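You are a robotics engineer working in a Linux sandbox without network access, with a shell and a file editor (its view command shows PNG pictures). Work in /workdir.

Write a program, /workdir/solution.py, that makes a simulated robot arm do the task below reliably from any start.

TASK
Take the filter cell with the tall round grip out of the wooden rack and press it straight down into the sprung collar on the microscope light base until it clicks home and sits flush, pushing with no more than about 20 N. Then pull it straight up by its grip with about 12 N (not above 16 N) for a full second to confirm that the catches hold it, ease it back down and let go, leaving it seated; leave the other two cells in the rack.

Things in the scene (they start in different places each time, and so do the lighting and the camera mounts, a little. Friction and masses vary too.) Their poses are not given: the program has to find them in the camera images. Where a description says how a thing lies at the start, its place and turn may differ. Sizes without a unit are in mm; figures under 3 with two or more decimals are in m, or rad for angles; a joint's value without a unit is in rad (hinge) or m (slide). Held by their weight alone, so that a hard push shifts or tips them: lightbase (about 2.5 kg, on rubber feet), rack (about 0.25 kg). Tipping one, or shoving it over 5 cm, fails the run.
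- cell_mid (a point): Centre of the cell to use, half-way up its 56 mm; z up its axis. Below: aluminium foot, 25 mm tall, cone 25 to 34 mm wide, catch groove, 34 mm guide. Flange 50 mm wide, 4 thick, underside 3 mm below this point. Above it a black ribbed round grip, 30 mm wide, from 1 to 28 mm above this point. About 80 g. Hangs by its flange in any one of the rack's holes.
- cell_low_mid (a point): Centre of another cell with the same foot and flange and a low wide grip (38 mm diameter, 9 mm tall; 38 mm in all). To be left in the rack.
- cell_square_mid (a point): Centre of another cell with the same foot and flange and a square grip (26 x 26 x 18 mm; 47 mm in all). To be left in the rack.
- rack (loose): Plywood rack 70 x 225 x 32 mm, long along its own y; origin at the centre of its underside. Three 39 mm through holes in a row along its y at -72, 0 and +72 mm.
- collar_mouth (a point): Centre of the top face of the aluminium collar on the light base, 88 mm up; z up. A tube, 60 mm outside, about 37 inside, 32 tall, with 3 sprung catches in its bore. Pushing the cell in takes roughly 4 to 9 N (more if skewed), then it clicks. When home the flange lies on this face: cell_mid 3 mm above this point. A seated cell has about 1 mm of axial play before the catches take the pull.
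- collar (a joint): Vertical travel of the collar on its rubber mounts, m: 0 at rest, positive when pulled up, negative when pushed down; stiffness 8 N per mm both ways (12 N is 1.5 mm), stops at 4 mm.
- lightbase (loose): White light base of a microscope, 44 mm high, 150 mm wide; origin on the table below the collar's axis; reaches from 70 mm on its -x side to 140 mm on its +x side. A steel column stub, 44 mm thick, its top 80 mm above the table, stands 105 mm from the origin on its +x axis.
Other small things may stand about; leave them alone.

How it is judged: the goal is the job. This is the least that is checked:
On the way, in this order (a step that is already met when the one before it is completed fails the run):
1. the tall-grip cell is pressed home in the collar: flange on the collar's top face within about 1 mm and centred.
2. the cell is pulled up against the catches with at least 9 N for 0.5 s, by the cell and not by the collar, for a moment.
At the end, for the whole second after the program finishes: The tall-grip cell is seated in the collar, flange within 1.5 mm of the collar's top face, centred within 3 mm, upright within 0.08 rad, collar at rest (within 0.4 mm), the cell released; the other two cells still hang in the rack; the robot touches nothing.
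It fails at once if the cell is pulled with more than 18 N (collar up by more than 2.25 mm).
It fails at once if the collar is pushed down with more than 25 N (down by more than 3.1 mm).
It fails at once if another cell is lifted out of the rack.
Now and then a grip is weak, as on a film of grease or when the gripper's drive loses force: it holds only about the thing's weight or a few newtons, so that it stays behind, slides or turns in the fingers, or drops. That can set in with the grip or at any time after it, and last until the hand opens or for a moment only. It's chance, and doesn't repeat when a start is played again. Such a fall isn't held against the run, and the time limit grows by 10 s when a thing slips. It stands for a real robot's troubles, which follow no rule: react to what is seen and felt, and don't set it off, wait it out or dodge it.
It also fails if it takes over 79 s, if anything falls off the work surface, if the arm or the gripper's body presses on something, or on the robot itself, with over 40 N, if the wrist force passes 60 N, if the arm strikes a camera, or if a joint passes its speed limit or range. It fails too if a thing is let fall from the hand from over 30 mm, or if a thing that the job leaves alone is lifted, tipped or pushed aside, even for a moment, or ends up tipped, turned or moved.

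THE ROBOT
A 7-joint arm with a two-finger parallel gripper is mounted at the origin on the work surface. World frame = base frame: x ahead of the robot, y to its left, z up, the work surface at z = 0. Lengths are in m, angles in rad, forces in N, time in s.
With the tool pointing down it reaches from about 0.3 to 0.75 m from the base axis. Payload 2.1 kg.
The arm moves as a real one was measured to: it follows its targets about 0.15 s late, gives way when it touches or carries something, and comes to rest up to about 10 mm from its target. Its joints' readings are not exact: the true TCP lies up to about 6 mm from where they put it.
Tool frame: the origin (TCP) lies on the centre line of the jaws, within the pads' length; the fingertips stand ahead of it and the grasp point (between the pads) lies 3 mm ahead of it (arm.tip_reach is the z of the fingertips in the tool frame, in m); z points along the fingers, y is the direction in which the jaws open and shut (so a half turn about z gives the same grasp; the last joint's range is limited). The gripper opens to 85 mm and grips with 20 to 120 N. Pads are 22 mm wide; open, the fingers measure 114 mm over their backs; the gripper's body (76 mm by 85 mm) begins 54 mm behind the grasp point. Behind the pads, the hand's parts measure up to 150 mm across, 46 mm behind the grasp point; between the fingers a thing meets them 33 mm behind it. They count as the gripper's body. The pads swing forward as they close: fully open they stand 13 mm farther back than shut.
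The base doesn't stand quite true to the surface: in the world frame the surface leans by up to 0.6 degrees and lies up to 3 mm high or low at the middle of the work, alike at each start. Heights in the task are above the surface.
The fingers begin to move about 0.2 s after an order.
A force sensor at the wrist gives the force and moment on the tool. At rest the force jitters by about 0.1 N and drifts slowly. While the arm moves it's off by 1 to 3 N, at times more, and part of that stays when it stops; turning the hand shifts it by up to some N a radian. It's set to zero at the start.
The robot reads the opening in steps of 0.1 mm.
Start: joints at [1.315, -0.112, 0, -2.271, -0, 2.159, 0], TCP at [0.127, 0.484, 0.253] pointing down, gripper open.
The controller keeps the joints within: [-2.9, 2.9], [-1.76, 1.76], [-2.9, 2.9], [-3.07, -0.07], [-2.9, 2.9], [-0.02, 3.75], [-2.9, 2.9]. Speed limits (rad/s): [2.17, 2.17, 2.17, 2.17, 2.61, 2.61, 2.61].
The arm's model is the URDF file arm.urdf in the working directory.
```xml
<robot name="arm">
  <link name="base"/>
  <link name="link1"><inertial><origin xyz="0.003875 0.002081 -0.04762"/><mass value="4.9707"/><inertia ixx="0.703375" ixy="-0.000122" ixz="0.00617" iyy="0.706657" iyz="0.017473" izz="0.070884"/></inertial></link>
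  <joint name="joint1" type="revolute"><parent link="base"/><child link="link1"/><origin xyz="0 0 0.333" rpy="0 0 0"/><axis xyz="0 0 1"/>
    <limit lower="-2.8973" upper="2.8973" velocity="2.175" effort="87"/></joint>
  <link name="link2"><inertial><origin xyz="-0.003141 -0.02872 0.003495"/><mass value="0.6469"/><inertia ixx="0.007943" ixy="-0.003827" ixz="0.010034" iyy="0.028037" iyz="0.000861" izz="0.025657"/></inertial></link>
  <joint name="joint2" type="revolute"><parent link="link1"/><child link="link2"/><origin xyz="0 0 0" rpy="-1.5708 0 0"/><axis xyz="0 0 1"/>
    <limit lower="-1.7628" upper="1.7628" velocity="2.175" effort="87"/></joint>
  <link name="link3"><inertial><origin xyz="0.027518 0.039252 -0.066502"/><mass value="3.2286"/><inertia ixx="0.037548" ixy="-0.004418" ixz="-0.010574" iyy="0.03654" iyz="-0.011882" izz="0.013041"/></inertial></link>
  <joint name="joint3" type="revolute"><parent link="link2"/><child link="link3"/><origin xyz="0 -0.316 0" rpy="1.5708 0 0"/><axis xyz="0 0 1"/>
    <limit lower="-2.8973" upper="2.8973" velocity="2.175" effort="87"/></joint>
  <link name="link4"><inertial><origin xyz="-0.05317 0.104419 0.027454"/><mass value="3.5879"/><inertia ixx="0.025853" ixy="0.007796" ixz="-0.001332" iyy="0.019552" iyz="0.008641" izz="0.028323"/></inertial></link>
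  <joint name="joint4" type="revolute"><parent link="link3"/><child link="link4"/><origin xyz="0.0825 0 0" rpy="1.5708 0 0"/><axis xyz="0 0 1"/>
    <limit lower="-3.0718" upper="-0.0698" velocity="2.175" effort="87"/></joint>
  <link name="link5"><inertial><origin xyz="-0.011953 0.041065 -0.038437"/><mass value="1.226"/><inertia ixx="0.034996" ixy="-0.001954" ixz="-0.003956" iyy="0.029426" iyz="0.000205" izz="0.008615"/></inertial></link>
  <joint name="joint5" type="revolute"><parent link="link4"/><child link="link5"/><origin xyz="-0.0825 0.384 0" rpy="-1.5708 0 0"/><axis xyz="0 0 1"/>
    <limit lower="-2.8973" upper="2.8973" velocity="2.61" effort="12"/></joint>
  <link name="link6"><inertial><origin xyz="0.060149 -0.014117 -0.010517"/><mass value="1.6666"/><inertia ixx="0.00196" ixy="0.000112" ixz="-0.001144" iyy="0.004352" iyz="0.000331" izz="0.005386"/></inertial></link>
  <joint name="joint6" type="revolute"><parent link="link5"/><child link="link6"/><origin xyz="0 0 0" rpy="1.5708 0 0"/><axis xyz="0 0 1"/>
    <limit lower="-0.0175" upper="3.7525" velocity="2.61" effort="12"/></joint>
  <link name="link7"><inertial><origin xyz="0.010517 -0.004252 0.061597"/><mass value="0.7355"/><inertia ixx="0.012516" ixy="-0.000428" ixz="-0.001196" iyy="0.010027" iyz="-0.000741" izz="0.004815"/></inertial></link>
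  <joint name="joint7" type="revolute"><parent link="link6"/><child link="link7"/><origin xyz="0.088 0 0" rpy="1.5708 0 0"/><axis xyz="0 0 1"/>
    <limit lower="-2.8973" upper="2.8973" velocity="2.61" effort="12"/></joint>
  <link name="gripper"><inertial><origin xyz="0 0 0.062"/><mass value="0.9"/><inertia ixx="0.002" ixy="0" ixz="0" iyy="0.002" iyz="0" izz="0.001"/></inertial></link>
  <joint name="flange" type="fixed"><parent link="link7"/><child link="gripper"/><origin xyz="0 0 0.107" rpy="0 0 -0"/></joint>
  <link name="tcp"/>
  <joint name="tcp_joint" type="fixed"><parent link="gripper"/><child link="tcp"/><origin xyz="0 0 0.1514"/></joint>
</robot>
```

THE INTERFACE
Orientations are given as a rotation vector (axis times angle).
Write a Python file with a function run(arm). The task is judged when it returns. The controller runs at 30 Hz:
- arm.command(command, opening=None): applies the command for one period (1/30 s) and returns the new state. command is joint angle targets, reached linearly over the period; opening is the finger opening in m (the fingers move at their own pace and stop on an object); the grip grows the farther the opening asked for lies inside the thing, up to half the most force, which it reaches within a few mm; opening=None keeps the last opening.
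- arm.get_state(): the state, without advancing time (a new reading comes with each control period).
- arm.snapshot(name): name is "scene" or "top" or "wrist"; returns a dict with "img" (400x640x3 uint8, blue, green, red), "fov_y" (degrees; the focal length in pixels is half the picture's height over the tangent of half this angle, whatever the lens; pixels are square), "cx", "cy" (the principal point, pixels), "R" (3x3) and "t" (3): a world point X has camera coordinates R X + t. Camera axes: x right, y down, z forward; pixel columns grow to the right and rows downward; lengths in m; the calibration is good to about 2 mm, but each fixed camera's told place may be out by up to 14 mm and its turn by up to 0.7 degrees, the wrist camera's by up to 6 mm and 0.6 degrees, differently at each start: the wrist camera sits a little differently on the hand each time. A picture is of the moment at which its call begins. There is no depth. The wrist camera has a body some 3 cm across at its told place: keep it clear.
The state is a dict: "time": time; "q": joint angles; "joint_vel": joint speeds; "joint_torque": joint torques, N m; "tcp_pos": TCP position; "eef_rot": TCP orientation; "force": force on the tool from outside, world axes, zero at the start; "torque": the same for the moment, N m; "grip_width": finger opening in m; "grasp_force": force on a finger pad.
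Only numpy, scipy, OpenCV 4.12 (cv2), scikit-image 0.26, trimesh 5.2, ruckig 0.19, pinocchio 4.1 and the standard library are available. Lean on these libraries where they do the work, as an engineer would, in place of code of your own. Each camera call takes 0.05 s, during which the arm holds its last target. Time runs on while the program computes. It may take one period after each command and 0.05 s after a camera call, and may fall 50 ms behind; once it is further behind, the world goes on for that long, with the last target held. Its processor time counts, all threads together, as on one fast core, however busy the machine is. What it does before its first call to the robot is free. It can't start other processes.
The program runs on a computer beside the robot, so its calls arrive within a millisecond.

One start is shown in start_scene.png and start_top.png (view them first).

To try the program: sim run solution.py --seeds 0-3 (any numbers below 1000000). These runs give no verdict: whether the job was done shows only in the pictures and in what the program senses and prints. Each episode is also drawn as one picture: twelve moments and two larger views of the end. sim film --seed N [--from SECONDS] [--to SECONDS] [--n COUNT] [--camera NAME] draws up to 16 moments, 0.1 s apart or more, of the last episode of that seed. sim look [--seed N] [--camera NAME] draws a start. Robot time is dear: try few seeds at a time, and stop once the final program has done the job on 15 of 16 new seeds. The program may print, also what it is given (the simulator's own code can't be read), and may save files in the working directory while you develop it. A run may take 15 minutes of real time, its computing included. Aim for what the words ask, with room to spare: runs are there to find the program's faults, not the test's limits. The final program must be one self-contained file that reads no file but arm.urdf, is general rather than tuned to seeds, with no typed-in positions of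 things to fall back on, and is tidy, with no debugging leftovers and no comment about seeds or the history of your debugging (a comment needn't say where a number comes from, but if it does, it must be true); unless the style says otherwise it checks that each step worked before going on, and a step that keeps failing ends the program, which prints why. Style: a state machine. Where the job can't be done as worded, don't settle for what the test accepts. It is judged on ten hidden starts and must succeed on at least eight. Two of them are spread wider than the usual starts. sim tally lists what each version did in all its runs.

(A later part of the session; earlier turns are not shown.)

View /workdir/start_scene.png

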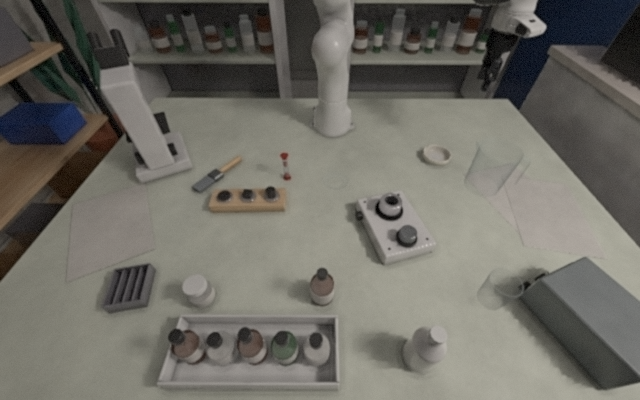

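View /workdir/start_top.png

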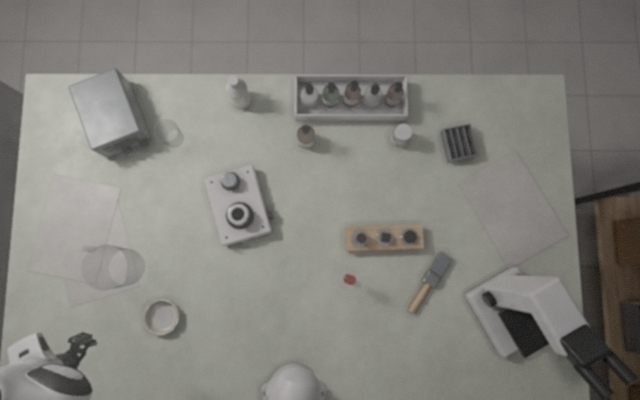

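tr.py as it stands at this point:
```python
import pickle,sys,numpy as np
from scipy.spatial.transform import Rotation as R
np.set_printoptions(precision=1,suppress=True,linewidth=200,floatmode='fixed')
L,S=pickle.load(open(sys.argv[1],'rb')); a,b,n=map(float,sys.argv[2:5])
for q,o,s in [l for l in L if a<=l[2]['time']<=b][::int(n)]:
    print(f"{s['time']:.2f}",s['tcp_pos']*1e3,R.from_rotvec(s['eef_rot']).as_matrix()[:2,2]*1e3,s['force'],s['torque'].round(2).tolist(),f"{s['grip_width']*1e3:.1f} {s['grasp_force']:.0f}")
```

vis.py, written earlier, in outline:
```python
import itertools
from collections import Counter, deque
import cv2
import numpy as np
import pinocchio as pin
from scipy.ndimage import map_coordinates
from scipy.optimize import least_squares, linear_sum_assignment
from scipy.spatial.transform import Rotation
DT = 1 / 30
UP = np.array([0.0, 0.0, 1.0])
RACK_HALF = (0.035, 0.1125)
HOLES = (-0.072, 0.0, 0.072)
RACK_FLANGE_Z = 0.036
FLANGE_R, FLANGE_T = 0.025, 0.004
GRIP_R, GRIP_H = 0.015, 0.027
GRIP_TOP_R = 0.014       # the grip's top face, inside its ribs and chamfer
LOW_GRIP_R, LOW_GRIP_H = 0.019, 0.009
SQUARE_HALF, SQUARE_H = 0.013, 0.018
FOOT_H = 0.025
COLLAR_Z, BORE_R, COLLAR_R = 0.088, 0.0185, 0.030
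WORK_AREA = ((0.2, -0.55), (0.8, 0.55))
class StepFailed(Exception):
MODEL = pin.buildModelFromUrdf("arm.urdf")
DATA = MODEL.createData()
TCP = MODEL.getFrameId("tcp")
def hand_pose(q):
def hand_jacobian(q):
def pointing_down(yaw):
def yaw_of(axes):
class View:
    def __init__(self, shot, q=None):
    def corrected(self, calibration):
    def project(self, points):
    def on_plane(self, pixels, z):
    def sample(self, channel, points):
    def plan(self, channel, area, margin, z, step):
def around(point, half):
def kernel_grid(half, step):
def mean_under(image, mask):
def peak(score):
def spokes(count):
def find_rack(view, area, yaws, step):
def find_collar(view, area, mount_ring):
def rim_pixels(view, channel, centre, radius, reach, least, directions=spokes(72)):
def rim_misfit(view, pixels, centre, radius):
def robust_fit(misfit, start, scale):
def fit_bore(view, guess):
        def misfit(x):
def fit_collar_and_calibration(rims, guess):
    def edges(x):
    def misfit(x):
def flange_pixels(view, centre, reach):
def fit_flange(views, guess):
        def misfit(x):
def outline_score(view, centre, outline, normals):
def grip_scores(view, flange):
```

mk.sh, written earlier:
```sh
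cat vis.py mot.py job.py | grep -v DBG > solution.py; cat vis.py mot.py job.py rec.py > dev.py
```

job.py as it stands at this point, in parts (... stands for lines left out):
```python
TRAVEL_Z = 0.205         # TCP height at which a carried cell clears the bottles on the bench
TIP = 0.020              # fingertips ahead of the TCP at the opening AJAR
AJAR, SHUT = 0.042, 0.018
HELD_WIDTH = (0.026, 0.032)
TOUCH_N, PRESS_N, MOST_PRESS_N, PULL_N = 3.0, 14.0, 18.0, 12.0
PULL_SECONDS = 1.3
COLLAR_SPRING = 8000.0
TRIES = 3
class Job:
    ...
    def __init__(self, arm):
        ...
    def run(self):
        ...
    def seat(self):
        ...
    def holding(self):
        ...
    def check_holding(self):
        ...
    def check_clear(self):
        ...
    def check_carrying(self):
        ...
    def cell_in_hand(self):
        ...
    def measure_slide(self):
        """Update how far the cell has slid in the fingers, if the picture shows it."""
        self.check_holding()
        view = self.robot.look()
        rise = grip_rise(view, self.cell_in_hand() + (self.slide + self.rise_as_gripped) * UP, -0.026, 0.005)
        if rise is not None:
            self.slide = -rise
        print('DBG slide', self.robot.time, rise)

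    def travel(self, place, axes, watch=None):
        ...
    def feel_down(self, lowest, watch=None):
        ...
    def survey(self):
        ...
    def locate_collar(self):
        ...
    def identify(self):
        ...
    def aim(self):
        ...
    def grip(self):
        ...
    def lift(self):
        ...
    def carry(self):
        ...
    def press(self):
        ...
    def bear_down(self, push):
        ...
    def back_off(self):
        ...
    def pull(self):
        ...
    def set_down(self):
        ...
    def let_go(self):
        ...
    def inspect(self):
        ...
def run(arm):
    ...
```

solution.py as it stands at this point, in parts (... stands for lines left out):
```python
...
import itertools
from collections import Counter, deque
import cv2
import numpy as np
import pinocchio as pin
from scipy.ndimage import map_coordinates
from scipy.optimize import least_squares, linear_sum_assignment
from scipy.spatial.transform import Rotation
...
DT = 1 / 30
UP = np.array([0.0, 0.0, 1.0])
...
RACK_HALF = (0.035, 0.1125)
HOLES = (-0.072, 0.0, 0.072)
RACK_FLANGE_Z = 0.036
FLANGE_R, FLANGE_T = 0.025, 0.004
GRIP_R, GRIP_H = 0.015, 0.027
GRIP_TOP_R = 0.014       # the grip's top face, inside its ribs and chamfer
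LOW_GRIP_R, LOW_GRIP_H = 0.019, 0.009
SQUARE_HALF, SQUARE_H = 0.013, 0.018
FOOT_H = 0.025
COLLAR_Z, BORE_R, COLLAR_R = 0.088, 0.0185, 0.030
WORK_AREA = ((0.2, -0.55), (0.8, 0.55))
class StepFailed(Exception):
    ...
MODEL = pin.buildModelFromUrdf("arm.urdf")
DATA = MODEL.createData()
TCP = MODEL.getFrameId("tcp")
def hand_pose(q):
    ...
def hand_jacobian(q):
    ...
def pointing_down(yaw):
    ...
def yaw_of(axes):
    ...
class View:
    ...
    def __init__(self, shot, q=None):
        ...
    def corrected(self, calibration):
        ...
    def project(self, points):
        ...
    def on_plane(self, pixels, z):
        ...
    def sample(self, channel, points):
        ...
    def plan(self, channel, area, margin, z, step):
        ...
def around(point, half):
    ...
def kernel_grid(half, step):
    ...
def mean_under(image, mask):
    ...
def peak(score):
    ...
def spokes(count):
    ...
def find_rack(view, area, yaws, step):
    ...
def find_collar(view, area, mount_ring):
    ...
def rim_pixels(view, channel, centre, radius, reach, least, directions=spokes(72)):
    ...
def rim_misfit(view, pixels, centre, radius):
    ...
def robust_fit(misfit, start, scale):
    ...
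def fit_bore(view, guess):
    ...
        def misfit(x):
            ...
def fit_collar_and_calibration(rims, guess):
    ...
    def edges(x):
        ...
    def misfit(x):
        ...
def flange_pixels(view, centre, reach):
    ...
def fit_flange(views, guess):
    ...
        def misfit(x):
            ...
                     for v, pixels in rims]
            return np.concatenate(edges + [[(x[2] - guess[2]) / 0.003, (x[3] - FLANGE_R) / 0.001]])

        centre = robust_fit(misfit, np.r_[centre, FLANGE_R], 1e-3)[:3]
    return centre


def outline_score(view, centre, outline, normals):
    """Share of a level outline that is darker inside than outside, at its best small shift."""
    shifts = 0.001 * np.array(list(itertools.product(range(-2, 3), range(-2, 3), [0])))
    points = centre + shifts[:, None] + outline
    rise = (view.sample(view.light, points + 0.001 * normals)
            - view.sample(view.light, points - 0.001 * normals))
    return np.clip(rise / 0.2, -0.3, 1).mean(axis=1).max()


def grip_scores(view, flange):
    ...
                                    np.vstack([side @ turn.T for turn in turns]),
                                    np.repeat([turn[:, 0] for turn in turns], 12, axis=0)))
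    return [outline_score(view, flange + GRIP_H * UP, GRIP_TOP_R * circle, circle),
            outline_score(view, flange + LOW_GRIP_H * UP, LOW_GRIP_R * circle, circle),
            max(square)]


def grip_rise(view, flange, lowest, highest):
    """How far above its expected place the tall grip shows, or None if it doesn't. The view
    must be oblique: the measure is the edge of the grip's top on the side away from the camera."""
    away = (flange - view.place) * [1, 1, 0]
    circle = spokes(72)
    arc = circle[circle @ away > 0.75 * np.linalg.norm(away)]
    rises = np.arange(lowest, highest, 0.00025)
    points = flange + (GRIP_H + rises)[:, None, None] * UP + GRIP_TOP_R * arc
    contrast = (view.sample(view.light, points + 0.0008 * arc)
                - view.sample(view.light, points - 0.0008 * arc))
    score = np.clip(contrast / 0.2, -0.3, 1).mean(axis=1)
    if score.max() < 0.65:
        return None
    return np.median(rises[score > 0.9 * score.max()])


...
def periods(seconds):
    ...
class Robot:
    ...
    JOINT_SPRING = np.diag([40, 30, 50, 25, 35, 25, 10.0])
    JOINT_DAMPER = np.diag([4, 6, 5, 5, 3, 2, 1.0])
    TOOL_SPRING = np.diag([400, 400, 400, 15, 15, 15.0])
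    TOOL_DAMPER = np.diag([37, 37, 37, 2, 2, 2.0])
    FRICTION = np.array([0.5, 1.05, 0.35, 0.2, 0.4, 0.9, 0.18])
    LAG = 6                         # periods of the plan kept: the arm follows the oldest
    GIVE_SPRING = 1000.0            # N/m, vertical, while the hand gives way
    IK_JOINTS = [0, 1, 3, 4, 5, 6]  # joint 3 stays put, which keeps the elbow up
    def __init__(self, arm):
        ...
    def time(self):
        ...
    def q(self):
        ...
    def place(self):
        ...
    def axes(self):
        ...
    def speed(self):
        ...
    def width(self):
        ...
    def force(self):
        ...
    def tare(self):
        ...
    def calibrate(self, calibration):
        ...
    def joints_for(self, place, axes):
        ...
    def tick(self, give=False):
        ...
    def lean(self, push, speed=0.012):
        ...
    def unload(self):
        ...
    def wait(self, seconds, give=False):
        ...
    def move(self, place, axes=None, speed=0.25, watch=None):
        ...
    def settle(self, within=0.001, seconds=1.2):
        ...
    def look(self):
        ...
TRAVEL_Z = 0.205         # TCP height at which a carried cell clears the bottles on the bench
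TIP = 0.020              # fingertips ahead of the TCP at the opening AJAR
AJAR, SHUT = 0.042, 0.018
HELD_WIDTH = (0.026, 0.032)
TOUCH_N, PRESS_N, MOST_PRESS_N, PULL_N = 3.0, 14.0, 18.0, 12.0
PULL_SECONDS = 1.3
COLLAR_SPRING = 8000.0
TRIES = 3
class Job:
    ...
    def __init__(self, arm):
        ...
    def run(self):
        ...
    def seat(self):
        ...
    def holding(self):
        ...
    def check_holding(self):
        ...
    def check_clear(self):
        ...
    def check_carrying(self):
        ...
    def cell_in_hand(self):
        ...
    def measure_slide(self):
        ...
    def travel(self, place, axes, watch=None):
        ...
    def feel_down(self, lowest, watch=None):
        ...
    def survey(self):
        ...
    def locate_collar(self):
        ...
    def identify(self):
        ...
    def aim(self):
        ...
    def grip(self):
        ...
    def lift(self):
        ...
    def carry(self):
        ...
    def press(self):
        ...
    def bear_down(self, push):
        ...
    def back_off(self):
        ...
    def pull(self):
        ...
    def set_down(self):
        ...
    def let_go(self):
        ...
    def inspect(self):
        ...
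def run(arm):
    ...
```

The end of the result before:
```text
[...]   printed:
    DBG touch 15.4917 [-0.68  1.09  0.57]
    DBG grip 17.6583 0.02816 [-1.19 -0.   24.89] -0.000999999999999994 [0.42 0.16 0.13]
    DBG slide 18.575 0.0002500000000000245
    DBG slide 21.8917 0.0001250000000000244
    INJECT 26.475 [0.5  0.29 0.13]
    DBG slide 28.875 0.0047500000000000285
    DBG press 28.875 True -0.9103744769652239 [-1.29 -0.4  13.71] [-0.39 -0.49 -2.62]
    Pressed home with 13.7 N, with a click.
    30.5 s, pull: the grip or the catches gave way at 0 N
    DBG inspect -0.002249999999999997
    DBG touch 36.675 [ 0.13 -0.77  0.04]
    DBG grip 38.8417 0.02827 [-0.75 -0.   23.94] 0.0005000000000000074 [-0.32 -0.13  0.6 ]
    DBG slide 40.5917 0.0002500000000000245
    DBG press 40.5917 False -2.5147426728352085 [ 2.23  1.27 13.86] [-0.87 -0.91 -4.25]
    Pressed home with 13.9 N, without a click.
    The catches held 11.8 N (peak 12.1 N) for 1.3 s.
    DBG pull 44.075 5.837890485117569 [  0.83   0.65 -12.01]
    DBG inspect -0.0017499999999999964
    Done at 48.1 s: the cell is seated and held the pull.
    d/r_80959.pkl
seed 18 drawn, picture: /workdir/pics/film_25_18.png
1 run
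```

```bash
cd /workdir; sed -i 's/-0.026, 0.005)/-0.026, 0.007)/' job.py; sh mk.sh; sim run dev.py --seeds 100-107 | grep -v 'DBG \(cal\|slide\|pull\)\|drawn\|Pressed'
```

```text
seed 100: ran (37.67 s, 0.07 s of it while the program computed)
  peaks (forces smoothed over 0.04 s; joint_speed as a share of its limit): {'wrist_N': 13.14, 'joint_speed': 0.56}
  printed:
    DBG id [0.91 0.53 0.32 0.58 0.35 0.97 0.58 0.88 0.48] 0
    DBG aim [ 524.76 -217.16   33.56] [0.97 0.51 0.5 ]
    DBG touch 16.7167 [-0.81  0.02  0.18]
    DBG grip 18.8833 0.02816 [-0.96 -0.   24.89] -0.0014999999999999944 [ 0.33 -0.01  0.  ]
    DBG press 29.2667 True -0.7314107472090976 [-0.28  0.06 13.69] [ 0.56 -0.81 -2.44]
    The catches held 11.8 N (peak 12.0 N) for 1.3 s.
    DBG inspect 0.0002500000000000054
    Done at 36.3 s: the cell is seated and held the pull.
    d/r_91957.pkl
seed 101: ran (35.94 s, 0.07 s of it while the program computed)
  peaks (forces smoothed over 0.04 s; joint_speed as a share of its limit): {'wrist_N': 13.29, 'joint_speed': 0.57}
  printed:
    DBG id [0.95 0.61 0.28 0.64 0.45 0.92 0.54 0.86 0.47] 0
    DBG aim [468.09  18.28  35.57] [0.98 0.57 0.54]
    DBG touch 15.325 [-0.54 -0.05  1.07]
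    DBG grip 17.425 0.02816 [-0.5  -0.   24.42] -0.0006249999999999936 [-0.13  0.07  0.15]
    DBG press 27.5083 True -1.450063546581628 [ 0.77 -0.05 13.68] [ 0.3  -0.71 -3.16]
    The catches held 11.8 N (peak 12.1 N) for 1.3 s.
    DBG inspect -0.003499999999999998
    Done at 34.6 s: the cell is seated and held the pull.
    d/r_44880.pkl
seed 102: ran (35.84 s, 0.07 s of it while the program computed)
  peaks (forces smoothed over 0.04 s; joint_speed as a share of its limit): {'wrist_N': 13.15, 'joint_speed': 0.56}
  printed:
    DBG id [1.   0.78 0.5  0.62 0.37 0.92 0.65 0.97 0.53] 0
    DBG aim [ 447.59 -134.29   31.62] [0.98 0.5  0.55]
    DBG touch 14.9917 [-0.09  0.4   3.72]
    DBG grip 17.1583 0.02827 [-0.36  0.   23.1 ] -0.004124999999999997 [-0.71  0.26  3.96]
    DBG press 27.3083 True 2.580594628118913 [-1.6   0.44 13.79] [ 0.21 -0.56  0.86]
    The catches held 11.8 N (peak 12.1 N) for 1.3 s.
    DBG inspect -0.0028749999999999973
    Done at 34.5 s: the cell is seated and held the pull.
    d/r_39467.pkl
seed 103: ran (47.03 s, 0.07 s of it while the program computed)
  peaks (forces smoothed over 0.04 s; joint_speed as a share of its limit): {'wrist_N': 13.36, 'joint_speed': 0.56}
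  printed:
    DBG id [0.96 0.38 0.41 0.48 0.98 0.48 0.55 0.43 0.73] 0
    DBG aim [ 489.25 -304.96   32.24] [0.93 0.51 0.48]
    DBG touch 16.7833 [-0.23  0.75  0.66]
    DBG grip 18.95 0.02981 [-1.05  0.   24.87] -0.0008749999999999938 [ 0.21  0.2  -0.21]
    19.7 s, lift: the cell has left the fingers
    DBG aim [ 489.48 -305.11   31.97] [0.9  0.59 0.48]
    DBG touch 25.8167 [-1.12 -0.36  1.01]
    DBG grip 27.9833 0.02816 [-1.29 -0.   24.93] -0.0006249999999999936 [0.07 0.13 0.06]
    DBG press 38.4 True 0.09579987188121733 [-0.45  0.49 13.74] [ 0.48  0.16 -1.62]
    The catches held 11.9 N (peak 12.1 N) for 1.3 s.
    DBG inspect -0.0007499999999999955
    Done at 45.7 s: the cell is seated and held the pull.
    d/r_45057.pkl
seed 104: ran (36.16 s, 0.06 s of it while the program computed)
  peaks (forces smoothed over 0.04 s; joint_speed as a share of its limit): {'wrist_N': 13.35, 'joint_speed': 0.57}
  printed:
    DBG id [0.31 0.29 0.63 0.5  0.99 0.55 0.88 0.43 0.42] 2
    DBG aim [ 612.7  -160.16   34.21] [0.72 0.63 0.45]
    DBG touch 15.1083 [-0.47  0.91  1.14]
    DBG grip 17.2083 0.02827 [-0.21  0.   23.94] -0.0026249999999999954 [ 0.05 -0.08  0.26]
    DBG press 27.4917 True -0.4492214860685991 [-0.04 -0.23 13.84] [ 0.34 -0.12 -2.18]
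    The catches held 11.7 N (peak 12.0 N) for 1.3 s.
    DBG inspect -0.0006249999999999954
    Done at 34.8 s: the cell is seated and held the pull.
    d/r_68362.pkl
seed 105: ran (44.4 s, 0.07 s of it while the program computed)
  peaks (forces smoothed over 0.04 s; joint_speed as a share of its limit): {'wrist_N': 12.98, 'joint_speed': 0.56}
  printed:
    DBG id [0.64 0.39 0.94 0.45 0.91 0.69 0.93 0.49 0.6 ] 2
    DBG aim [ 487.3  -269.78   30.13] [0.99 0.61 0.53]
    DBG touch 14.55 [-0.27  0.95  4.31]
    DBG grip 16.7167 0.029920000000000002 [-1.11  0.   24.85] -0.004499999999999997 [ 0.14 -0.16  0.03]
    17.4 s, lift: the cell has left the fingers
    DBG aim [ 486.94 -270.32   29.9 ] [0.96 0.58 0.52]
    DBG touch 23.05 [-0.88  0.23  4.61]
    DBG grip 25.0833 0.02827 [ 0.12 -0.   23.72] -0.003499999999999996 [-0.37 -0.33  0.63]
    DBG press 35.7667 True 0.15911798106436437 [ 0.13 -0.51 13.83] [ 0.69 -0.74 -1.57]
    The catches held 11.8 N (peak 12.1 N) for 1.3 s.
    DBG inspect -0.000249999999999995
    Done at 43.0 s: the cell is seated and held the pull.
    d/r_97478.pkl
seed 106: ran (37.44 s, 0.07 s of it while the program computed)
  peaks (forces smoothed over 0.04 s; joint_speed as a share of its limit): {'wrist_N': 13.39, 'joint_speed': 0.56}
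  printed:
    DBG id [0.36 0.89 0.15 0.52 0.48 0.72 0.79 0.5  0.26] 1
    DBG aim [ 548.81 -155.29   37.75] [0.95 0.52 0.49]
    DBG touch 16.0917 [-0.49  0.16 -5.15]
    DBG grip 18.2583 0.02816 [-1.44  0.   24.94] 0.0010000000000000078 [-0.11 -0.03  0.25]
    DBG press 28.9083 True -2.527754445073484 [-1.21  0.13 13.77] [ 0.13 -0.44 -4.25]
    The catches held 11.8 N (peak 12.1 N) for 1.3 s.
    DBG inspect -0.0028749999999999973
    Done at 36.1 s: the cell is seated and held the pull.
    d/r_59351.pkl
seed 107: ran (51.0 s, 0.05 s of it while the program computed)
  peaks (forces smoothed over 0.04 s; joint_speed as a share of its limit): {'wrist_N': 14.46, 'joint_speed': 0.56}
  printed:
    DBG id [0.41 0.71 0.9  0.92 0.43 0.59 0.45 0.97 0.62] 2
    DBG aim [ 444.11 -376.21   29.11] [0.9  0.56 0.54]
    DBG touch 15.5667 [-0.12  1.44  4.19]
    DBG grip 17.7333 0.029150000000000002 [-0.97 -0.   24.79] -0.004749999999999997 [ 0.24  0.04 -0.73]
    DBG press 28.7833 True 2.387127223288028 [-1.25 -0.44 13.86] [-0.06 -0.91  0.65]
    30.6 s, pull: the grip or the catches gave way at 1 N
    DBG inspect -0.0019999999999999966
    DBG touch 37.35 [ 0.15 -0.54  1.36]
    DBG grip 39.5167 0.02827 [-0.93 -0.   24.22] -0.0008749999999999938 [-0.57 -0.2  -0.06]
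    DBG press 41.5667 False -1.100577949079742 [ 2.77  0.65 13.94] [-2.4  -1.21 -2.84]
    The catches held 11.8 N (peak 12.1 N) for 1.3 s.
    DBG inspect -0.00037499999999999513
    Done at 49.6 s: the cell is seated and held the pull.
    d/r_23699.pkl
8 run
```

```bash
cd /workdir; python3 tr.py d/r_45057.pkl 17.9 19.8 4; echo; python3 tr.py d/r_97478.pkl 16.2 17.5 5; echo; python3 tr.py d/r_23699.pkl 17 33 12; python3 tr.py d/r_23699.pkl 38 46 6
```

View /workdir/pics/film_26_107.png

```text
17.92 [ 493.5 -305.5   60.7] [  2.1 -10.5] [-0.5  0.1 -0.2] [0.1, 0.14, -0.01] 42.0 0
18.05 [ 493.4 -305.6   60.6] [  2.0 -10.5] [-0.3 -0.2 -0.1] [0.08, 0.14, -0.01] 42.0 0
18.18 [ 493.3 -305.5   60.6] [  1.8 -10.3] [-0.4 -0.3 -0.2] [0.09, 0.14, -0.01] 35.8 0
18.32 [ 493.3 -305.4   60.6] [  1.5 -10.2] [-0.4 -0.1 -0.2] [0.08, 0.14, -0.01] 31.0 0
18.45 [ 493.3 -305.5   60.9] [  1.5 -10.2] [-0.3 -0.1 -0.0] [0.13, 0.08, -0.02] 28.2 59
18.58 [ 493.3 -305.5   60.9] [  1.4 -10.2] [-0.1 -0.2  0.1] [0.09, 0.1, -0.01] 28.2 59
18.72 [ 493.0 -305.3   60.8] [ 0.6 -9.7] [-0.4 -0.2 -0.4] [0.09, 0.11, -0.01] 29.8 4
18.85 [ 493.0 -305.3   60.8] [ 0.5 -9.7] [-0.5 -0.3 -0.4] [0.08, 0.11, -0.01] 29.8 4
19.03 [ 493.0 -305.3   60.8] [ 0.5 -9.8] [-0.4 -0.3 -0.5] [0.09, 0.11, -0.01] 29.8 4
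19.17 [ 492.1 -304.9   60.0] [-1.2 -8.8] [-0.7  0.3 -0.3] [0.13, 0.18, -0.02] 29.8 4
19.30 [ 492.9 -305.4   62.3] [  2.0 -10.8] [-0.6  0.4 -1.1] [0.08, 0.17, -0.02] 29.8 3
19.43 [ 493.7 -305.9   70.1] [  4.5 -12.5] [-0.8 -0.8 -0.5] [0.05, 0.15, -0.01] 29.8 3
19.57 [ 493.2 -305.9   81.2] [  2.8 -11.9] [-1.8 -0.8  0.9] [0.06, 0.16, -0.02] 29.4 4
19.70 [ 492.9 -305.7   89.7] [  2.0 -11.6] [-0.5  0.0  0.6] [0.1, 0.14, -0.01] 18.1 0

16.22 [ 490.6 -268.5   61.0] [  2.5 -10.8] [ 0.5 -0.5  0.6] [0.07, 0.14, -0.01] 28.2 59
16.38 [ 490.5 -268.5   61.0] [  2.4 -10.7] [ 0.5 -0.5 -0.3] [0.07, 0.11, -0.02] 28.9 31
16.55 [ 490.4 -268.4   61.0] [  2.0 -10.5] [ 0.7 -0.7 -0.0] [0.01, 0.11, -0.02] 29.9 2
16.72 [ 490.4 -268.4   61.0] [  2.0 -10.5] [ 0.6 -0.8 -0.1] [-0.0, 0.1, -0.01] 29.9 2
16.93 [ 489.6 -268.0   60.3] [ 0.5 -9.7] [ 0.1 -0.4 -0.1] [0.03, 0.2, -0.01] 29.9 2
17.10 [ 490.7 -268.6   63.9] [  4.3 -11.8] [ 0.9 -0.7 -1.0] [0.12, 0.15, -0.02] 29.9 2
17.27 [ 490.9 -268.8   75.6] [  4.8 -12.5] [ 1.1 -0.7 -1.1] [0.05, 0.15, -0.02] 29.8 1
17.43 [ 490.5 -268.8   88.4] [  4.0 -12.5] [ 0.7 -0.2  0.6] [0.02, 0.13, -0.0] 19.8 0

17.00 [ 447.2 -375.6   59.8] [-2.9 -9.6] [-0.0  0.2 -0.2] [0.03, 0.11, -0.01] 34.6 0
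17.40 [ 447.2 -375.7   60.2] [-2.9 -9.7] [-0.2  0.3 -0.4] [0.06, 0.07, -0.02] 28.3 54
17.85 [ 447.0 -375.6   60.1] [-3.3 -9.4] [ 0.1  0.3 -0.6] [0.05, 0.04, -0.02] 29.2 24
18.25 [ 447.4 -376.3   70.7] [ -1.7 -11.5] [ 0.5  0.1 -2.5] [0.03, 0.1, -0.01] 29.2 23
18.65 [ 445.4 -375.0   89.6] [-6.2 -8.6] [-0.6  0.2 -1.6] [0.03, 0.09, -0.02] 29.2 23
19.10 [ 448.0 -377.5  102.9] [ -0.6 -14.3] [ 0.6  0.3 -2.1] [0.02, 0.07, -0.01] 29.2 23
19.50 [ 444.6 -375.8  185.8] [ -1.1 -17.1] [ 0.3  1.3 -0.0] [0.05, 0.13, -0.0] 29.2 23
19.90 [ 444.1 -375.9  206.5] [ -7.5 -13.3] [-0.1  0.1 -1.2] [0.06, 0.13, -0.0] 29.2 23
20.30 [ 446.8 -343.2  204.2] [-15.2  -7.0] [-1.0 -1.6 -0.3] [-0.13, 0.05, -0.0] 29.2 23
20.70 [ 451.7 -216.3  204.7] [-13.3 -10.0] [-0.3 -0.8 -2.4] [-0.06, 0.07, -0.02] 29.2 24
21.10 [457.9 -39.2 206.5] [ -0.6 -16.6] [-0.4 -0.2 -1.1] [0.06, 0.12, -0.0] 29.2 24
21.50 [466.0 103.9 206.8] [ 10.4 -13.8] [ 1.2  1.1 -1.0] [0.18, 0.06, -0.01] 29.2 24
21.90 [468.2 155.0 206.2] [  8.0 -13.3] [-0.3  0.8 -1.2] [0.13, 0.08, -0.01] 29.2 24
22.35 [465.1 155.4 192.3] [ -0.5 -15.6] [ 0.1  0.0 -0.0] [0.04, 0.11, -0.01] 29.2 24
22.75 [468.3 156.6 149.3] [  0.3 -13.5] [ 0.0  0.0 -2.4] [0.02, 0.08, -0.01] 29.2 24
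23.15 [468.8 156.9 152.7] [  7.2 -11.2] [ 0.1  0.2 -1.2] [0.04, 0.08, -0.0] 29.2 24
23.55 [467.4 156.6 153.7] [  8.1 -10.9] [ 0.1  0.3 -1.2] [0.03, 0.1, -0.01] 29.2 24
23.95 [466.5 156.6 151.2] [  3.3 -12.5] [-0.1  0.1 -1.0] [0.02, 0.11, -0.0] 29.2 24
24.35 [466.8 157.1 148.1] [  2.9 -12.6] [ 0.2  0.3 -1.1] [0.04, 0.09, 0.01] 29.2 24
24.75 [466.8 157.5 144.7] [  3.3 -12.2] [-0.1  0.4 -1.3] [0.04, 0.09, -0.0] 29.2 24
25.15 [466.9 157.8 141.0] [  3.7 -11.9] [-0.4  0.3 -0.8] [0.03, 0.09, -0.01] 29.2 24
25.55 [466.9 158.2 137.7] [  4.5 -11.5] [ 0.2  0.3 -0.8] [0.07, 0.07, 0.0] 29.2 24
25.95 [467.1 158.7 134.2] [  5.5 -11.0] [-0.2  0.8  0.3] [0.21, 0.11, -0.0] 29.2 24
26.35 [467.1 159.4 132.6] [  7.2 -10.3] [-0.6  0.9  2.4] [0.24, 0.21, -0.0] 29.2 24
26.75 [466.9 159.1 128.2] [  5.0 -10.9] [-0.4  0.7  3.7] [0.18, 0.17, -0.02] 29.2 28
27.15 [467.3 158.8 124.7] [  6.0 -10.5] [0.4 0.4 5.8] [0.07, 0.01, 0.0] 29.3 24
27.55 [466.5 158.8 116.6] [  4.9 -10.6] [-0.3  0.0  4.3] [0.01, 0.3, 0.02] 29.3 24
27.95 [466.8 158.9 116.2] [  6.0 -10.1] [-0.3  0.3  6.8] [0.25, 0.24, -0.01] 29.3 24
28.35 [466.7 158.9 115.4] [  5.5 -10.3] [-0.9 -0.2 11.5] [0.25, 0.42, 0.0] 29.4 25
28.75 [466.7 158.9 115.2] [  5.4 -10.3] [-1.1 -0.1 12.7] [0.25, 0.47, 0.0] 29.4 24
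29.20 [466.8 159.0 115.2] [  5.9 -10.2] [-2.2 -0.7 12.7] [0.14, 0.74, 0.01] 29.4 24
29.60 [467.6 159.2 116.0] [ 8.0 -9.5] [-1.9 -1.4  8.0] [-0.12, 0.61, 0.0] 29.4 21
30.00 [468.1 159.4 117.0] [ 9.9 -8.8] [-1.9 -0.5  2.5] [-0.03, 0.62, 0.0] 29.3 24
30.40 [469.3 160.0 120.0] [15.7 -6.8] [-0.5 -0.6 -2.0] [-0.04, 0.27, -0.0] 29.2 24
30.80 [466.5 159.1 128.8] [ 9.2 -9.5] [ 4.3  1.6 -4.8] [0.47, -1.15, 0.01] 27.7 61
31.20 [466.2 159.0 127.0] [  6.1 -10.6] [5.4 2.7 0.9] [0.79, -1.52, 0.0] 27.7 62
31.60 [468.3 159.7 129.4] [ 9.8 -9.4] [-0.3  0.1  0.2] [0.03, 0.09, -0.01] 49.9 0
32.00 [467.8 159.5 129.3] [  7.9 -10.0] [-0.1  0.2  1.0] [0.06, 0.04, -0.01] 50.1 0
32.40 [470.2 159.9 160.7] [13.7 -9.2] [-0.4  0.6 -0.4] [0.04, 0.08, -0.0] 50.1 0
32.80 [460.8 156.6 170.9] [  2.4 -13.6] [-0.4 -0.3 -0.6] [0.02, 0.11, -0.01] 50.1 0
38.02 [466.7 159.2 120.1] [ 9.3 -9.1] [ 0.1  0.3 -0.0] [0.04, 0.1, -0.01] 42.0 0
38.22 [466.4 159.1 119.9] [ 8.1 -9.5] [ 0.0  0.4 -0.1] [0.04, 0.09, -0.01] 42.0 0
38.42 [466.2 159.1 119.0] [  6.5 -10.1] [-0.2  0.3 -0.1] [0.03, 0.1, -0.03] 42.0 0
38.62 [466.7 159.2 119.3] [ 7.2 -9.9] [-0.2  0.4 -0.3] [0.03, 0.09, -0.03] 42.0 0
38.82 [466.6 159.2 119.3] [ 7.1 -9.9] [-0.0  0.2 -0.3] [0.05, 0.08, -0.02] 33.4 0
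39.02 [466.7 159.2 119.3] [ 7.3 -9.8] [-0.8 -0.0  1.6] [0.03, 0.25, -0.01] 28.3 60
39.22 [466.7 159.3 119.3] [ 7.3 -9.8] [-0.7 -0.0  1.5] [0.02, 0.23, -0.0] 28.3 60
39.42 [466.8 159.3 119.5] [ 7.6 -9.7] [-0.4  0.2  0.4] [0.02, 0.17, 0.0] 28.3 60
39.67 [466.7 159.3 119.7] [ 7.5 -9.7] [-0.1  0.4 -0.5] [0.04, 0.06, -0.03] 28.3 60
39.87 [466.2 159.2 119.4] [  6.2 -10.2] [0.5 0.5 1.2] [0.1, -0.02, -0.02] 28.3 60
40.07 [465.8 159.0 119.1] [  5.3 -10.5] [0.6 0.1 2.9] [0.16, -0.11, -0.02] 28.3 60
40.27 [465.4 158.9 118.7] [  4.5 -10.8] [1.2 0.3 5.0] [0.21, -0.2, -0.03] 28.3 60
40.47 [464.9 158.8 118.4] [  3.7 -11.1] [1.5 0.4 7.2] [0.23, -0.29, -0.03] 28.3 60
40.67 [464.6 158.6 118.2] [  3.1 -11.3] [2.4 0.7 8.8] [0.33, -0.51, -0.02] 28.3 60
40.87 [464.5 158.6 117.8] [  2.3 -11.6] [ 3.4  1.2 10.8] [0.44, -0.8, -0.02] 28.3 61
41.07 [464.4 158.6 117.5] [  1.8 -11.7] [ 4.3  1.5 12.2] [0.53, -1.02, -0.02] 28.3 61
41.27 [464.4 158.6 117.3] [  1.6 -11.8] [ 3.8  1.2 13.5] [0.5, -0.87, -0.03] 28.3 61
41.47 [464.4 158.6 117.3] [  1.5 -11.8] [ 3.1  0.9 13.9] [0.44, -0.69, -0.02] 28.3 61
41.72 [464.5 158.6 117.3] [  1.5 -11.8] [ 2.4  0.8 14.3] [0.37, -0.51, -0.01] 28.3 61
41.92 [464.6 158.6 117.4] [  1.8 -11.7] [ 0.4 -0.0 13.7] [0.18, 0.03, -0.0] 28.3 61
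42.12 [464.8 158.7 117.5] [  2.0 -11.6] [-1.4 -0.6 13.4] [0.0, 0.5, 0.01] 28.3 61
42.32 [465.0 158.8 117.7] [  2.6 -11.4] [-2.3 -1.1 12.1] [-0.11, 0.76, 0.02] 28.3 61
42.52 [465.2 158.8 118.2] [  3.5 -11.1] [-1.6 -0.9  8.7] [-0.1, 0.6, 0.03] 28.3 61
42.72 [465.5 158.9 118.7] [  4.5 -10.8] [-1.4 -0.9  5.7] [-0.05, 0.44, 0.02] 28.3 60
42.92 [466.0 159.1 119.2] [  5.6 -10.4] [-0.7 -0.4  2.7] [0.01, 0.29, 0.01] 28.3 60
43.12 [466.5 159.3 119.7] [  6.8 -10.0] [-0.1 -0.3 -0.4] [0.02, 0.15, 0.0] 28.3 60
43.32 [467.3 159.6 120.5] [ 7.3 -9.8] [-0.5 -0.1 -1.4] [-0.01, 0.29, 0.01] 28.3 59
43.52 [467.5 159.6 121.3] [  4.6 -10.9] [-0.9 -0.3 -3.2] [-0.01, 0.35, -0.0] 28.3 59
43.72 [467.6 159.6 121.5] [  4.5 -10.9] [-1.5 -0.4 -4.0] [-0.1, 0.58, -0.0] 28.3 59
43.92 [467.7 159.7 121.9] [  3.2 -11.4] [-1.7 -0.5 -6.2] [-0.11, 0.65, 0.01] 28.2 59
44.12 [467.8 159.7 122.5] [  3.4 -11.4] [-1.8 -0.7 -9.2] [-0.08, 0.55, 0.01] 28.2 60
44.32 [467.8 159.7 122.8] [  3.5 -11.4] [ -1.5  -0.4 -10.6] [-0.06, 0.48, 0.0] 28.2 60
44.52 [467.8 159.7 123.0] [  3.6 -11.3] [ -1.1  -0.4 -11.2] [-0.06, 0.45, -0.0] 28.2 60
44.72 [467.8 159.7 123.0] [  3.7 -11.3] [ -1.2  -0.4 -11.7] [-0.05, 0.44, -0.0] 28.2 60
44.92 [467.8 159.7 123.0] [  3.6 -11.3] [ -1.1  -0.4 -11.9] [-0.06, 0.43, 0.0] 28.2 60
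45.12 [467.8 159.7 123.1] [  3.6 -11.3] [ -1.2  -0.4 -11.9] [-0.05, 0.43, 0.01] 28.2 60
45.32 [467.8 159.7 123.1] [  3.7 -11.3] [ -1.2  -0.4 -12.1] [-0.04, 0.44, 0.0] 28.2 60
45.52 [467.8 159.7 123.1] [  3.6 -11.3] [ -1.1  -0.5 -12.0] [-0.05, 0.43, 0.01] 28.2 60
45.72 [467.8 159.7 123.1] [  3.6 -11.3] [ -1.1  -0.3 -12.1] [-0.05, 0.43, 0.01] 28.2 60
45.92 [467.7 159.6 123.1] [  3.3 -11.5] [ -0.5   0.0 -12.0] [0.03, 0.22, 0.01] 28.2 60
```

```text
The path /workdir/pics/film_26_107.png does not exist. Please provide a valid path.
```

```bash
cd /workdir; python3 - <<'E'
import pickle,cv2,numpy as np
rows=[]
for f in ('68362','18605','85148','59351'):
    L,S=pickle.load(open(f'd/r_{f}.pkl','rb'))
    g=lambda a:cv2.resize((255*(a/255.)**.7).astype(np.uint8),None,fx=3,fy=3,interpolation=cv2.INTER_CUBIC)
    rows.append(np.hstack([g(S[5][1]['img'][140:260,130:430]),g(S[6][1]['img'][165:285,200:350]),g(S[-1][1]['img'][205:325,200:350])]))
cv2.imwrite('m.png',np.vstack(rows))
E
```

View /workdir/m.png

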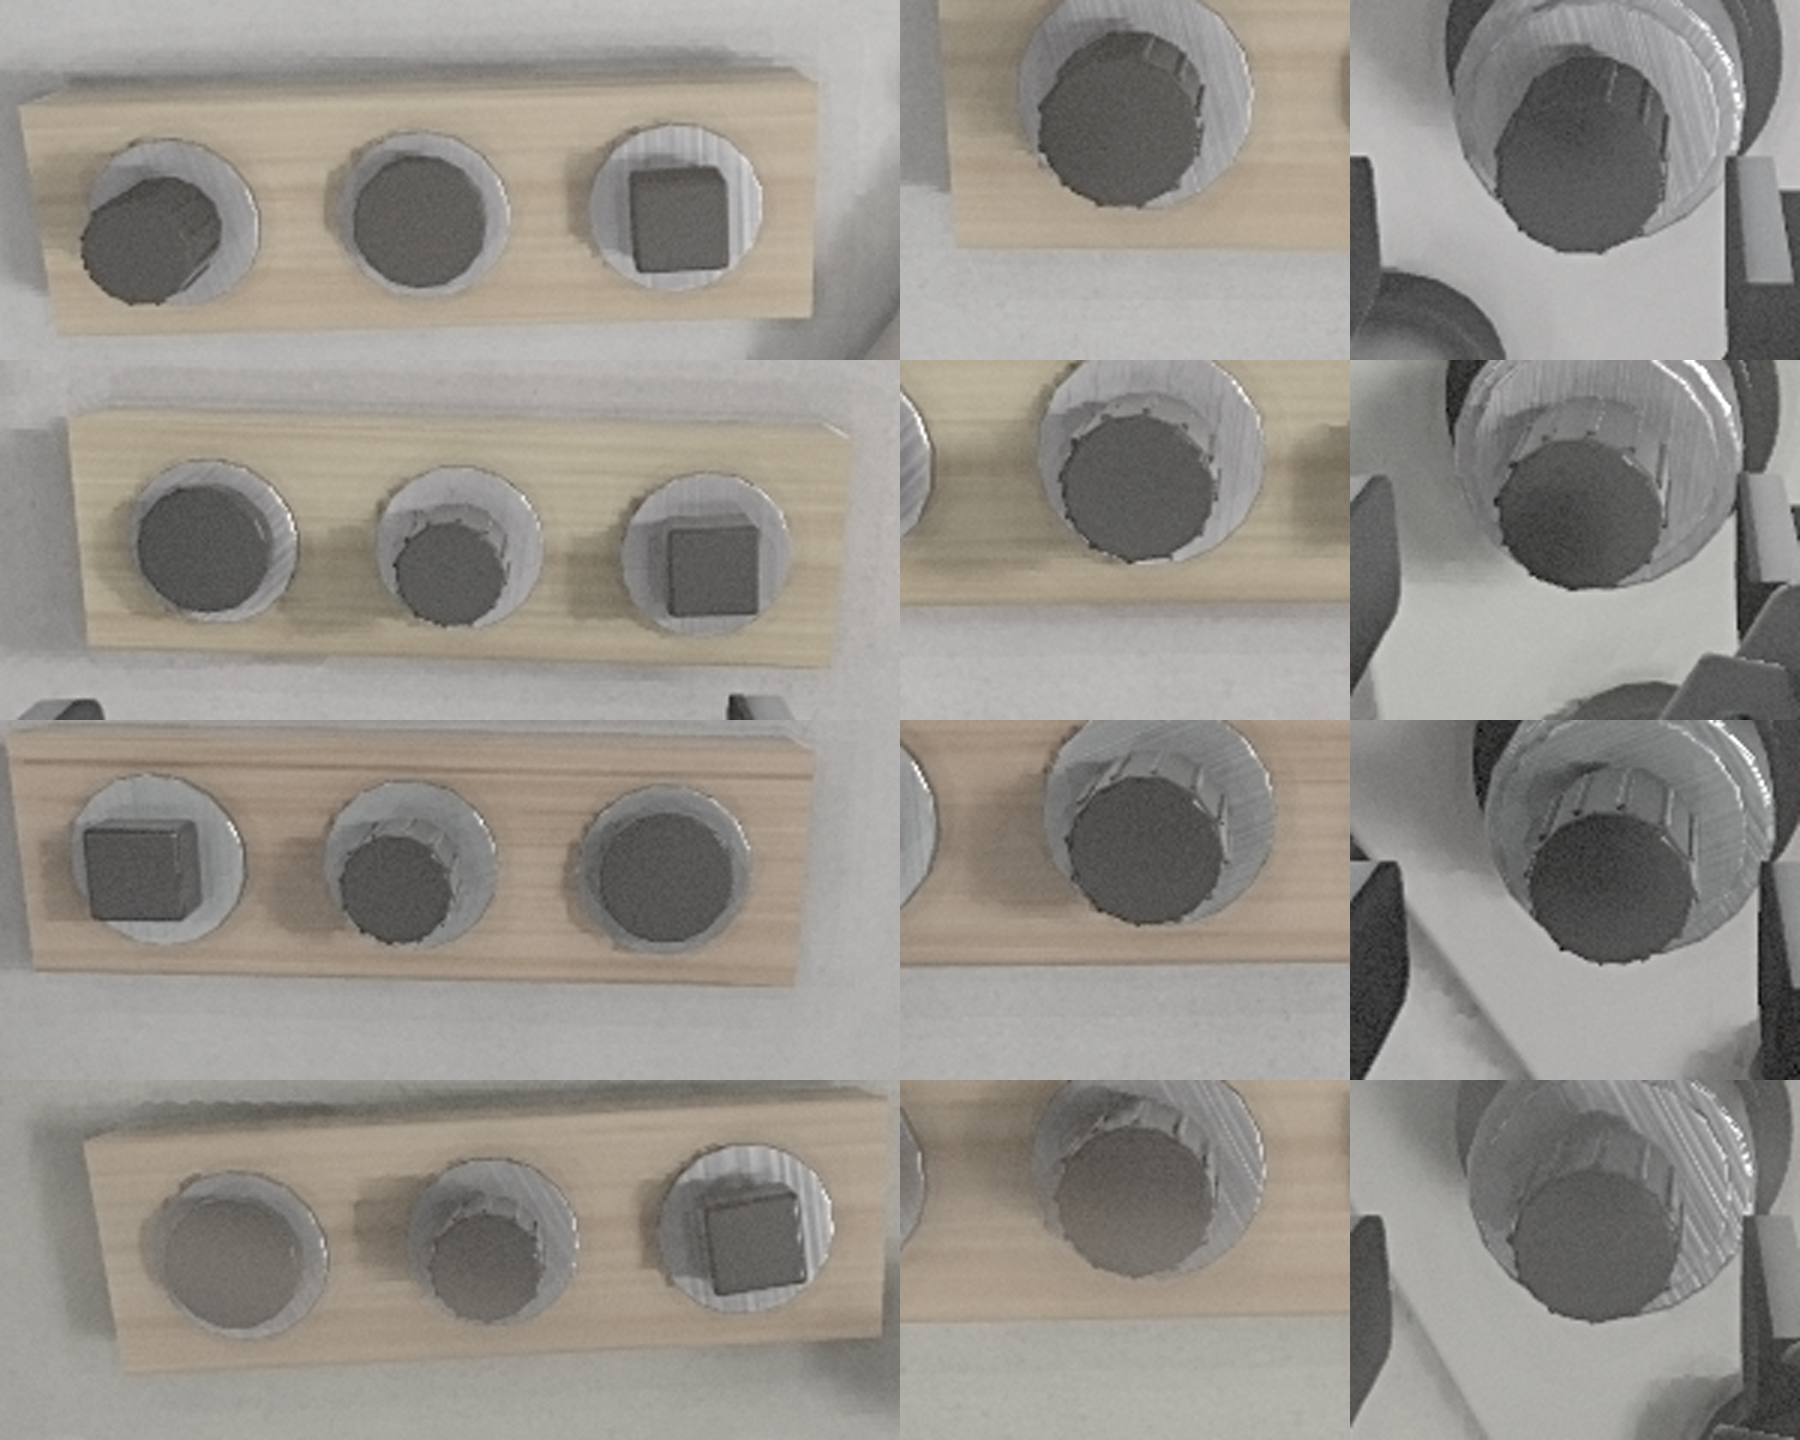

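```bash
cd /workdir; cat > t9.py <<'E'
from vis import *
import pickle,sys,glob
np.set_printoptions(precision=2,suppress=True,linewidth=200)
for f in sorted(glob.glob('d/r_*')):
    L,S=pickle.load(open(f,'rb')); top=View(S[0][1])
    c=find_collar(top,WORK_AREA,True); r,y=find_rack(top,WORK_AREA,np.radians(np.arange(-90,90,6)),.004); R=[];c0=c
    for n,x,s in S[1:5]:
        v=View(x,s['q']); c,p=fit_bore(v,c); R.append((v,p))
    c,cal=fit_collar_and_calibration(R,c); v,v2=[View(S[k][1],S[k][2]['q']).corrected(cal) for k in (5,6)]
    r,y=find_rack(v,around(r,.04),y+np.radians(np.arange(-6,7,2)),.003); r[2]+=c[2]-COLLAR_Z
    C=[fit_flange([v],r+h*pointing_down(y)[:,1]) for h in HOLES]; sc=np.array([grip_scores(v,x) for x in C]).T
    P=sorted([(sc[[0,1,2],p].sum(),p[0]) for p in itertools.permutations(range(3))])[::-1]
    t=P[0][1]; c2=fit_flange([v,v2],C[t]); s2=np.array(grip_scores(v2,c2))
    print(f,t,'margin %.2f tall %.2f'%(P[0][0]-max(a for a,b in P if b!=t),sc[0,t]),s2,round(s2[0]-s2[1:].max(),2),[len(flange_pixels(v,x,.003)) for x in C],len(flange_pixels(v2,c2,.003)))
E
python3 t9.py > a.txt
python3 - <<'E'
exec(open('ed.py').read())
v=between(v,'def outline_score','def grip_rise','''def outline_score(view, flange, height, outline, normals):
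    """Share of a grip's outline that is darker inside than outside, at its best small shift.
    On the side that faces the camera the edge may show at the grip's top or at its base."""
    shifts = 0.001 * np.array(list(itertools.product(range(-2, 3), range(-2, 3), [0])))
    base = flange + shifts[:, None] + outline
    at_top = edge_strength(view, base + height * UP, normals)
    facing = normals @ (view.place - flange) > 0
    either = np.maximum(at_top, edge_strength(view, base, normals))
    return np.where(facing, (at_top + either) / 2, at_top).mean(axis=1).max()


def grip_scores(view, flange):
    """How well the tall, the low and the square grip each match this cell."""
    circle = spokes(48)
    side = np.c_[np.full(12, SQUARE_HALF), np.linspace(-0.9, 0.9, 12) * SQUARE_HALF, np.zeros(12)]
    square = []
    for yaw in np.radians(np.arange(0, 90, 7.5)):
        turns = [pin.exp3((yaw + k * np.pi / 2) * UP) for k in range(4)]
        square.append(outline_score(view, flange, SQUARE_H, np.vstack([side @ turn.T for turn in turns]),
                                    np.repeat([turn[:, 0] for turn in turns], 12, axis=0)))
    return [outline_score(view, flange, GRIP_H, GRIP_TOP_R * circle, circle),
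            outline_score(view, flange, LOW_GRIP_H, LOW_GRIP_R * circle, circle),
            max(square)]


''')
v=rep(v,'def outline_score','''def edge_strength(view, points, normals):
    """1 where the picture gets clearly lighter along the normal, 0 where it is flat."""
    rise = (view.sample(view.light, points + 0.0009 * normals)
            - view.sample(view.light, points - 0.0009 * normals))
    return np.clip(rise / 0.2, -0.3, 1)


def outline_score''')
v=between(v,'    contrast = (view','    if score.max() < 0.65','    score = edge_strength(view, points, arc).mean(axis=1)\n')
save()
E
python3 t9.py > b.txt; paste a.txt <(cut -c14- b.txt)
```

```text
d/r_01201.pkl 1 margin 0.60 tall 0.99 [0.97 0.59 0.64] 0.33 [52, 52, 49] 51	 1 margin 0.53 tall 0.98 [0.97 0.58 0.66] 0.31 [52, 52, 49] 51
d/r_01905.pkl 2 margin 0.55 tall 0.77 [0.92 0.52 0.5 ] 0.4 [51, 52, 49] 51	 2 margin 0.61 tall 0.84 [0.9  0.52 0.56] 0.34 [51, 52, 49] 51
d/r_04279.pkl 0 margin 0.43 tall 0.94 [0.98 0.53 0.53] 0.45 [49, 50, 49] 51	 0 margin 0.45 tall 0.95 [0.97 0.54 0.55] 0.42 [49, 50, 49] 51
d/r_18605.pkl 1 margin 0.69 tall 0.99 [0.98 0.47 0.63] 0.36 [50, 51, 49] 52	 1 margin 0.63 tall 0.99 [0.98 0.45 0.63] 0.35 [50, 51, 49] 52
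d/r_23699.pkl 2 margin 0.53 tall 0.90 [0.9  0.56 0.54] 0.34 [50, 52, 50] 52	 2 margin 0.53 tall 0.94 [0.87 0.55 0.56] 0.31 [50, 52, 50] 52
d/r_32237.pkl 2 margin 0.65 tall 0.82 [0.92 0.53 0.49] 0.38 [53, 52, 49] 51	 2 margin 0.59 tall 0.84 [0.91 0.55 0.51] 0.37 [53, 52, 49] 51
d/r_39467.pkl 0 margin 0.53 tall 1.00 [0.98 0.5  0.55] 0.43 [54, 55, 49] 52	 0 margin 0.53 tall 0.99 [0.97 0.5  0.55] 0.42 [54, 55, 49] 52
d/r_42128.pkl 2 margin 0.61 tall 0.96 [0.92 0.57 0.5 ] 0.36 [51, 51, 49] 51	 2 margin 0.57 tall 0.96 [0.89 0.56 0.53] 0.33 [51, 51, 49] 51
d/r_43555.pkl 2 margin 0.67 tall 0.77 [0.89 0.55 0.49] 0.33 [50, 51, 49] 51	 2 margin 0.66 tall 0.82 [0.88 0.54 0.53] 0.34 [50, 51, 49] 51
d/r_44880.pkl 0 margin 0.66 tall 0.95 [0.98 0.57 0.54] 0.41 [51, 52, 49] 51	 0 margin 0.57 tall 0.95 [0.98 0.55 0.53] 0.43 [51, 52, 49] 51
d/r_45057.pkl 0 margin 0.73 tall 0.96 [0.93 0.51 0.48] 0.41 [51, 51, 49] 51	 0 margin 0.73 tall 0.95 [0.89 0.5  0.52] 0.37 [51, 51, 49] 51
d/r_53425.pkl 2 margin 0.67 tall 0.94 [0.92 0.61 0.5 ] 0.31 [50, 54, 50] 51	 2 margin 0.65 tall 0.95 [0.88 0.58 0.53] 0.3 [50, 54, 50] 51
d/r_56614.pkl 0 margin 0.55 tall 1.00 [0.99 0.5  0.55] 0.43 [52, 51, 49] 52	 0 margin 0.50 tall 0.99 [0.99 0.49 0.57] 0.43 [52, 51, 49] 52
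d/r_59351.pkl 1 margin 0.82 tall 0.89 [0.95 0.52 0.49] 0.43 [50, 52, 48] 52	 1 margin 0.71 tall 0.86 [0.95 0.51 0.54] 0.41 [50, 52, 48] 52
d/r_62298.pkl 2 margin 0.64 tall 0.88 [1.   0.51 0.58] 0.42 [50, 50, 49] 52	 2 margin 0.50 tall 0.91 [1.   0.5  0.62] 0.38 [50, 50, 49] 52
d/r_63305.pkl 0 margin 0.65 tall 1.00 [1.   0.51 0.58] 0.42 [50, 53, 49] 53	 0 margin 0.61 tall 1.00 [0.99 0.51 0.59] 0.4 [50, 53, 49] 53
d/r_68362.pkl 2 margin 0.77 tall 0.63 [0.72 0.63 0.45] 0.09 [51, 50, 49] 51	 2 margin 0.75 tall 0.81 [0.83 0.63 0.51] 0.2 [51, 50, 49] 51
d/r_80959.pkl 2 margin 0.67 tall 0.88 [0.98 0.56 0.54] 0.42 [52, 52, 49] 51	 2 margin 0.64 tall 0.93 [0.97 0.6  0.55] 0.37 [52, 52, 49] 51
d/r_85148.pkl 1 margin 0.77 tall 1.00 [0.99 0.52 0.52] 0.47 [52, 51, 49] 52	 1 margin 0.69 tall 1.00 [0.99 0.53 0.57] 0.42 [52, 51, 49] 52
d/r_91957.pkl 0 margin 0.68 tall 0.91 [0.97 0.51 0.5 ] 0.46 [50, 51, 49] 51	 0 margin 0.60 tall 0.90 [0.96 0.51 0.55] 0.41 [50, 51, 49] 51
d/r_96675.pkl 2 margin 0.51 tall 0.75 [0.88 0.56 0.51] 0.32 [50, 50, 49] 51	 2 margin 0.53 tall 0.82 [0.85 0.56 0.54] 0.29 [50, 50, 49] 51
d/r_97478.pkl 2 margin 0.63 tall 0.94 [0.99 0.61 0.53] 0.37 [55, 53, 49] 52	 2 margin 0.58 tall 0.96 [0.98 0.6  0.58] 0.38 [55, 53, 49] 52
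```

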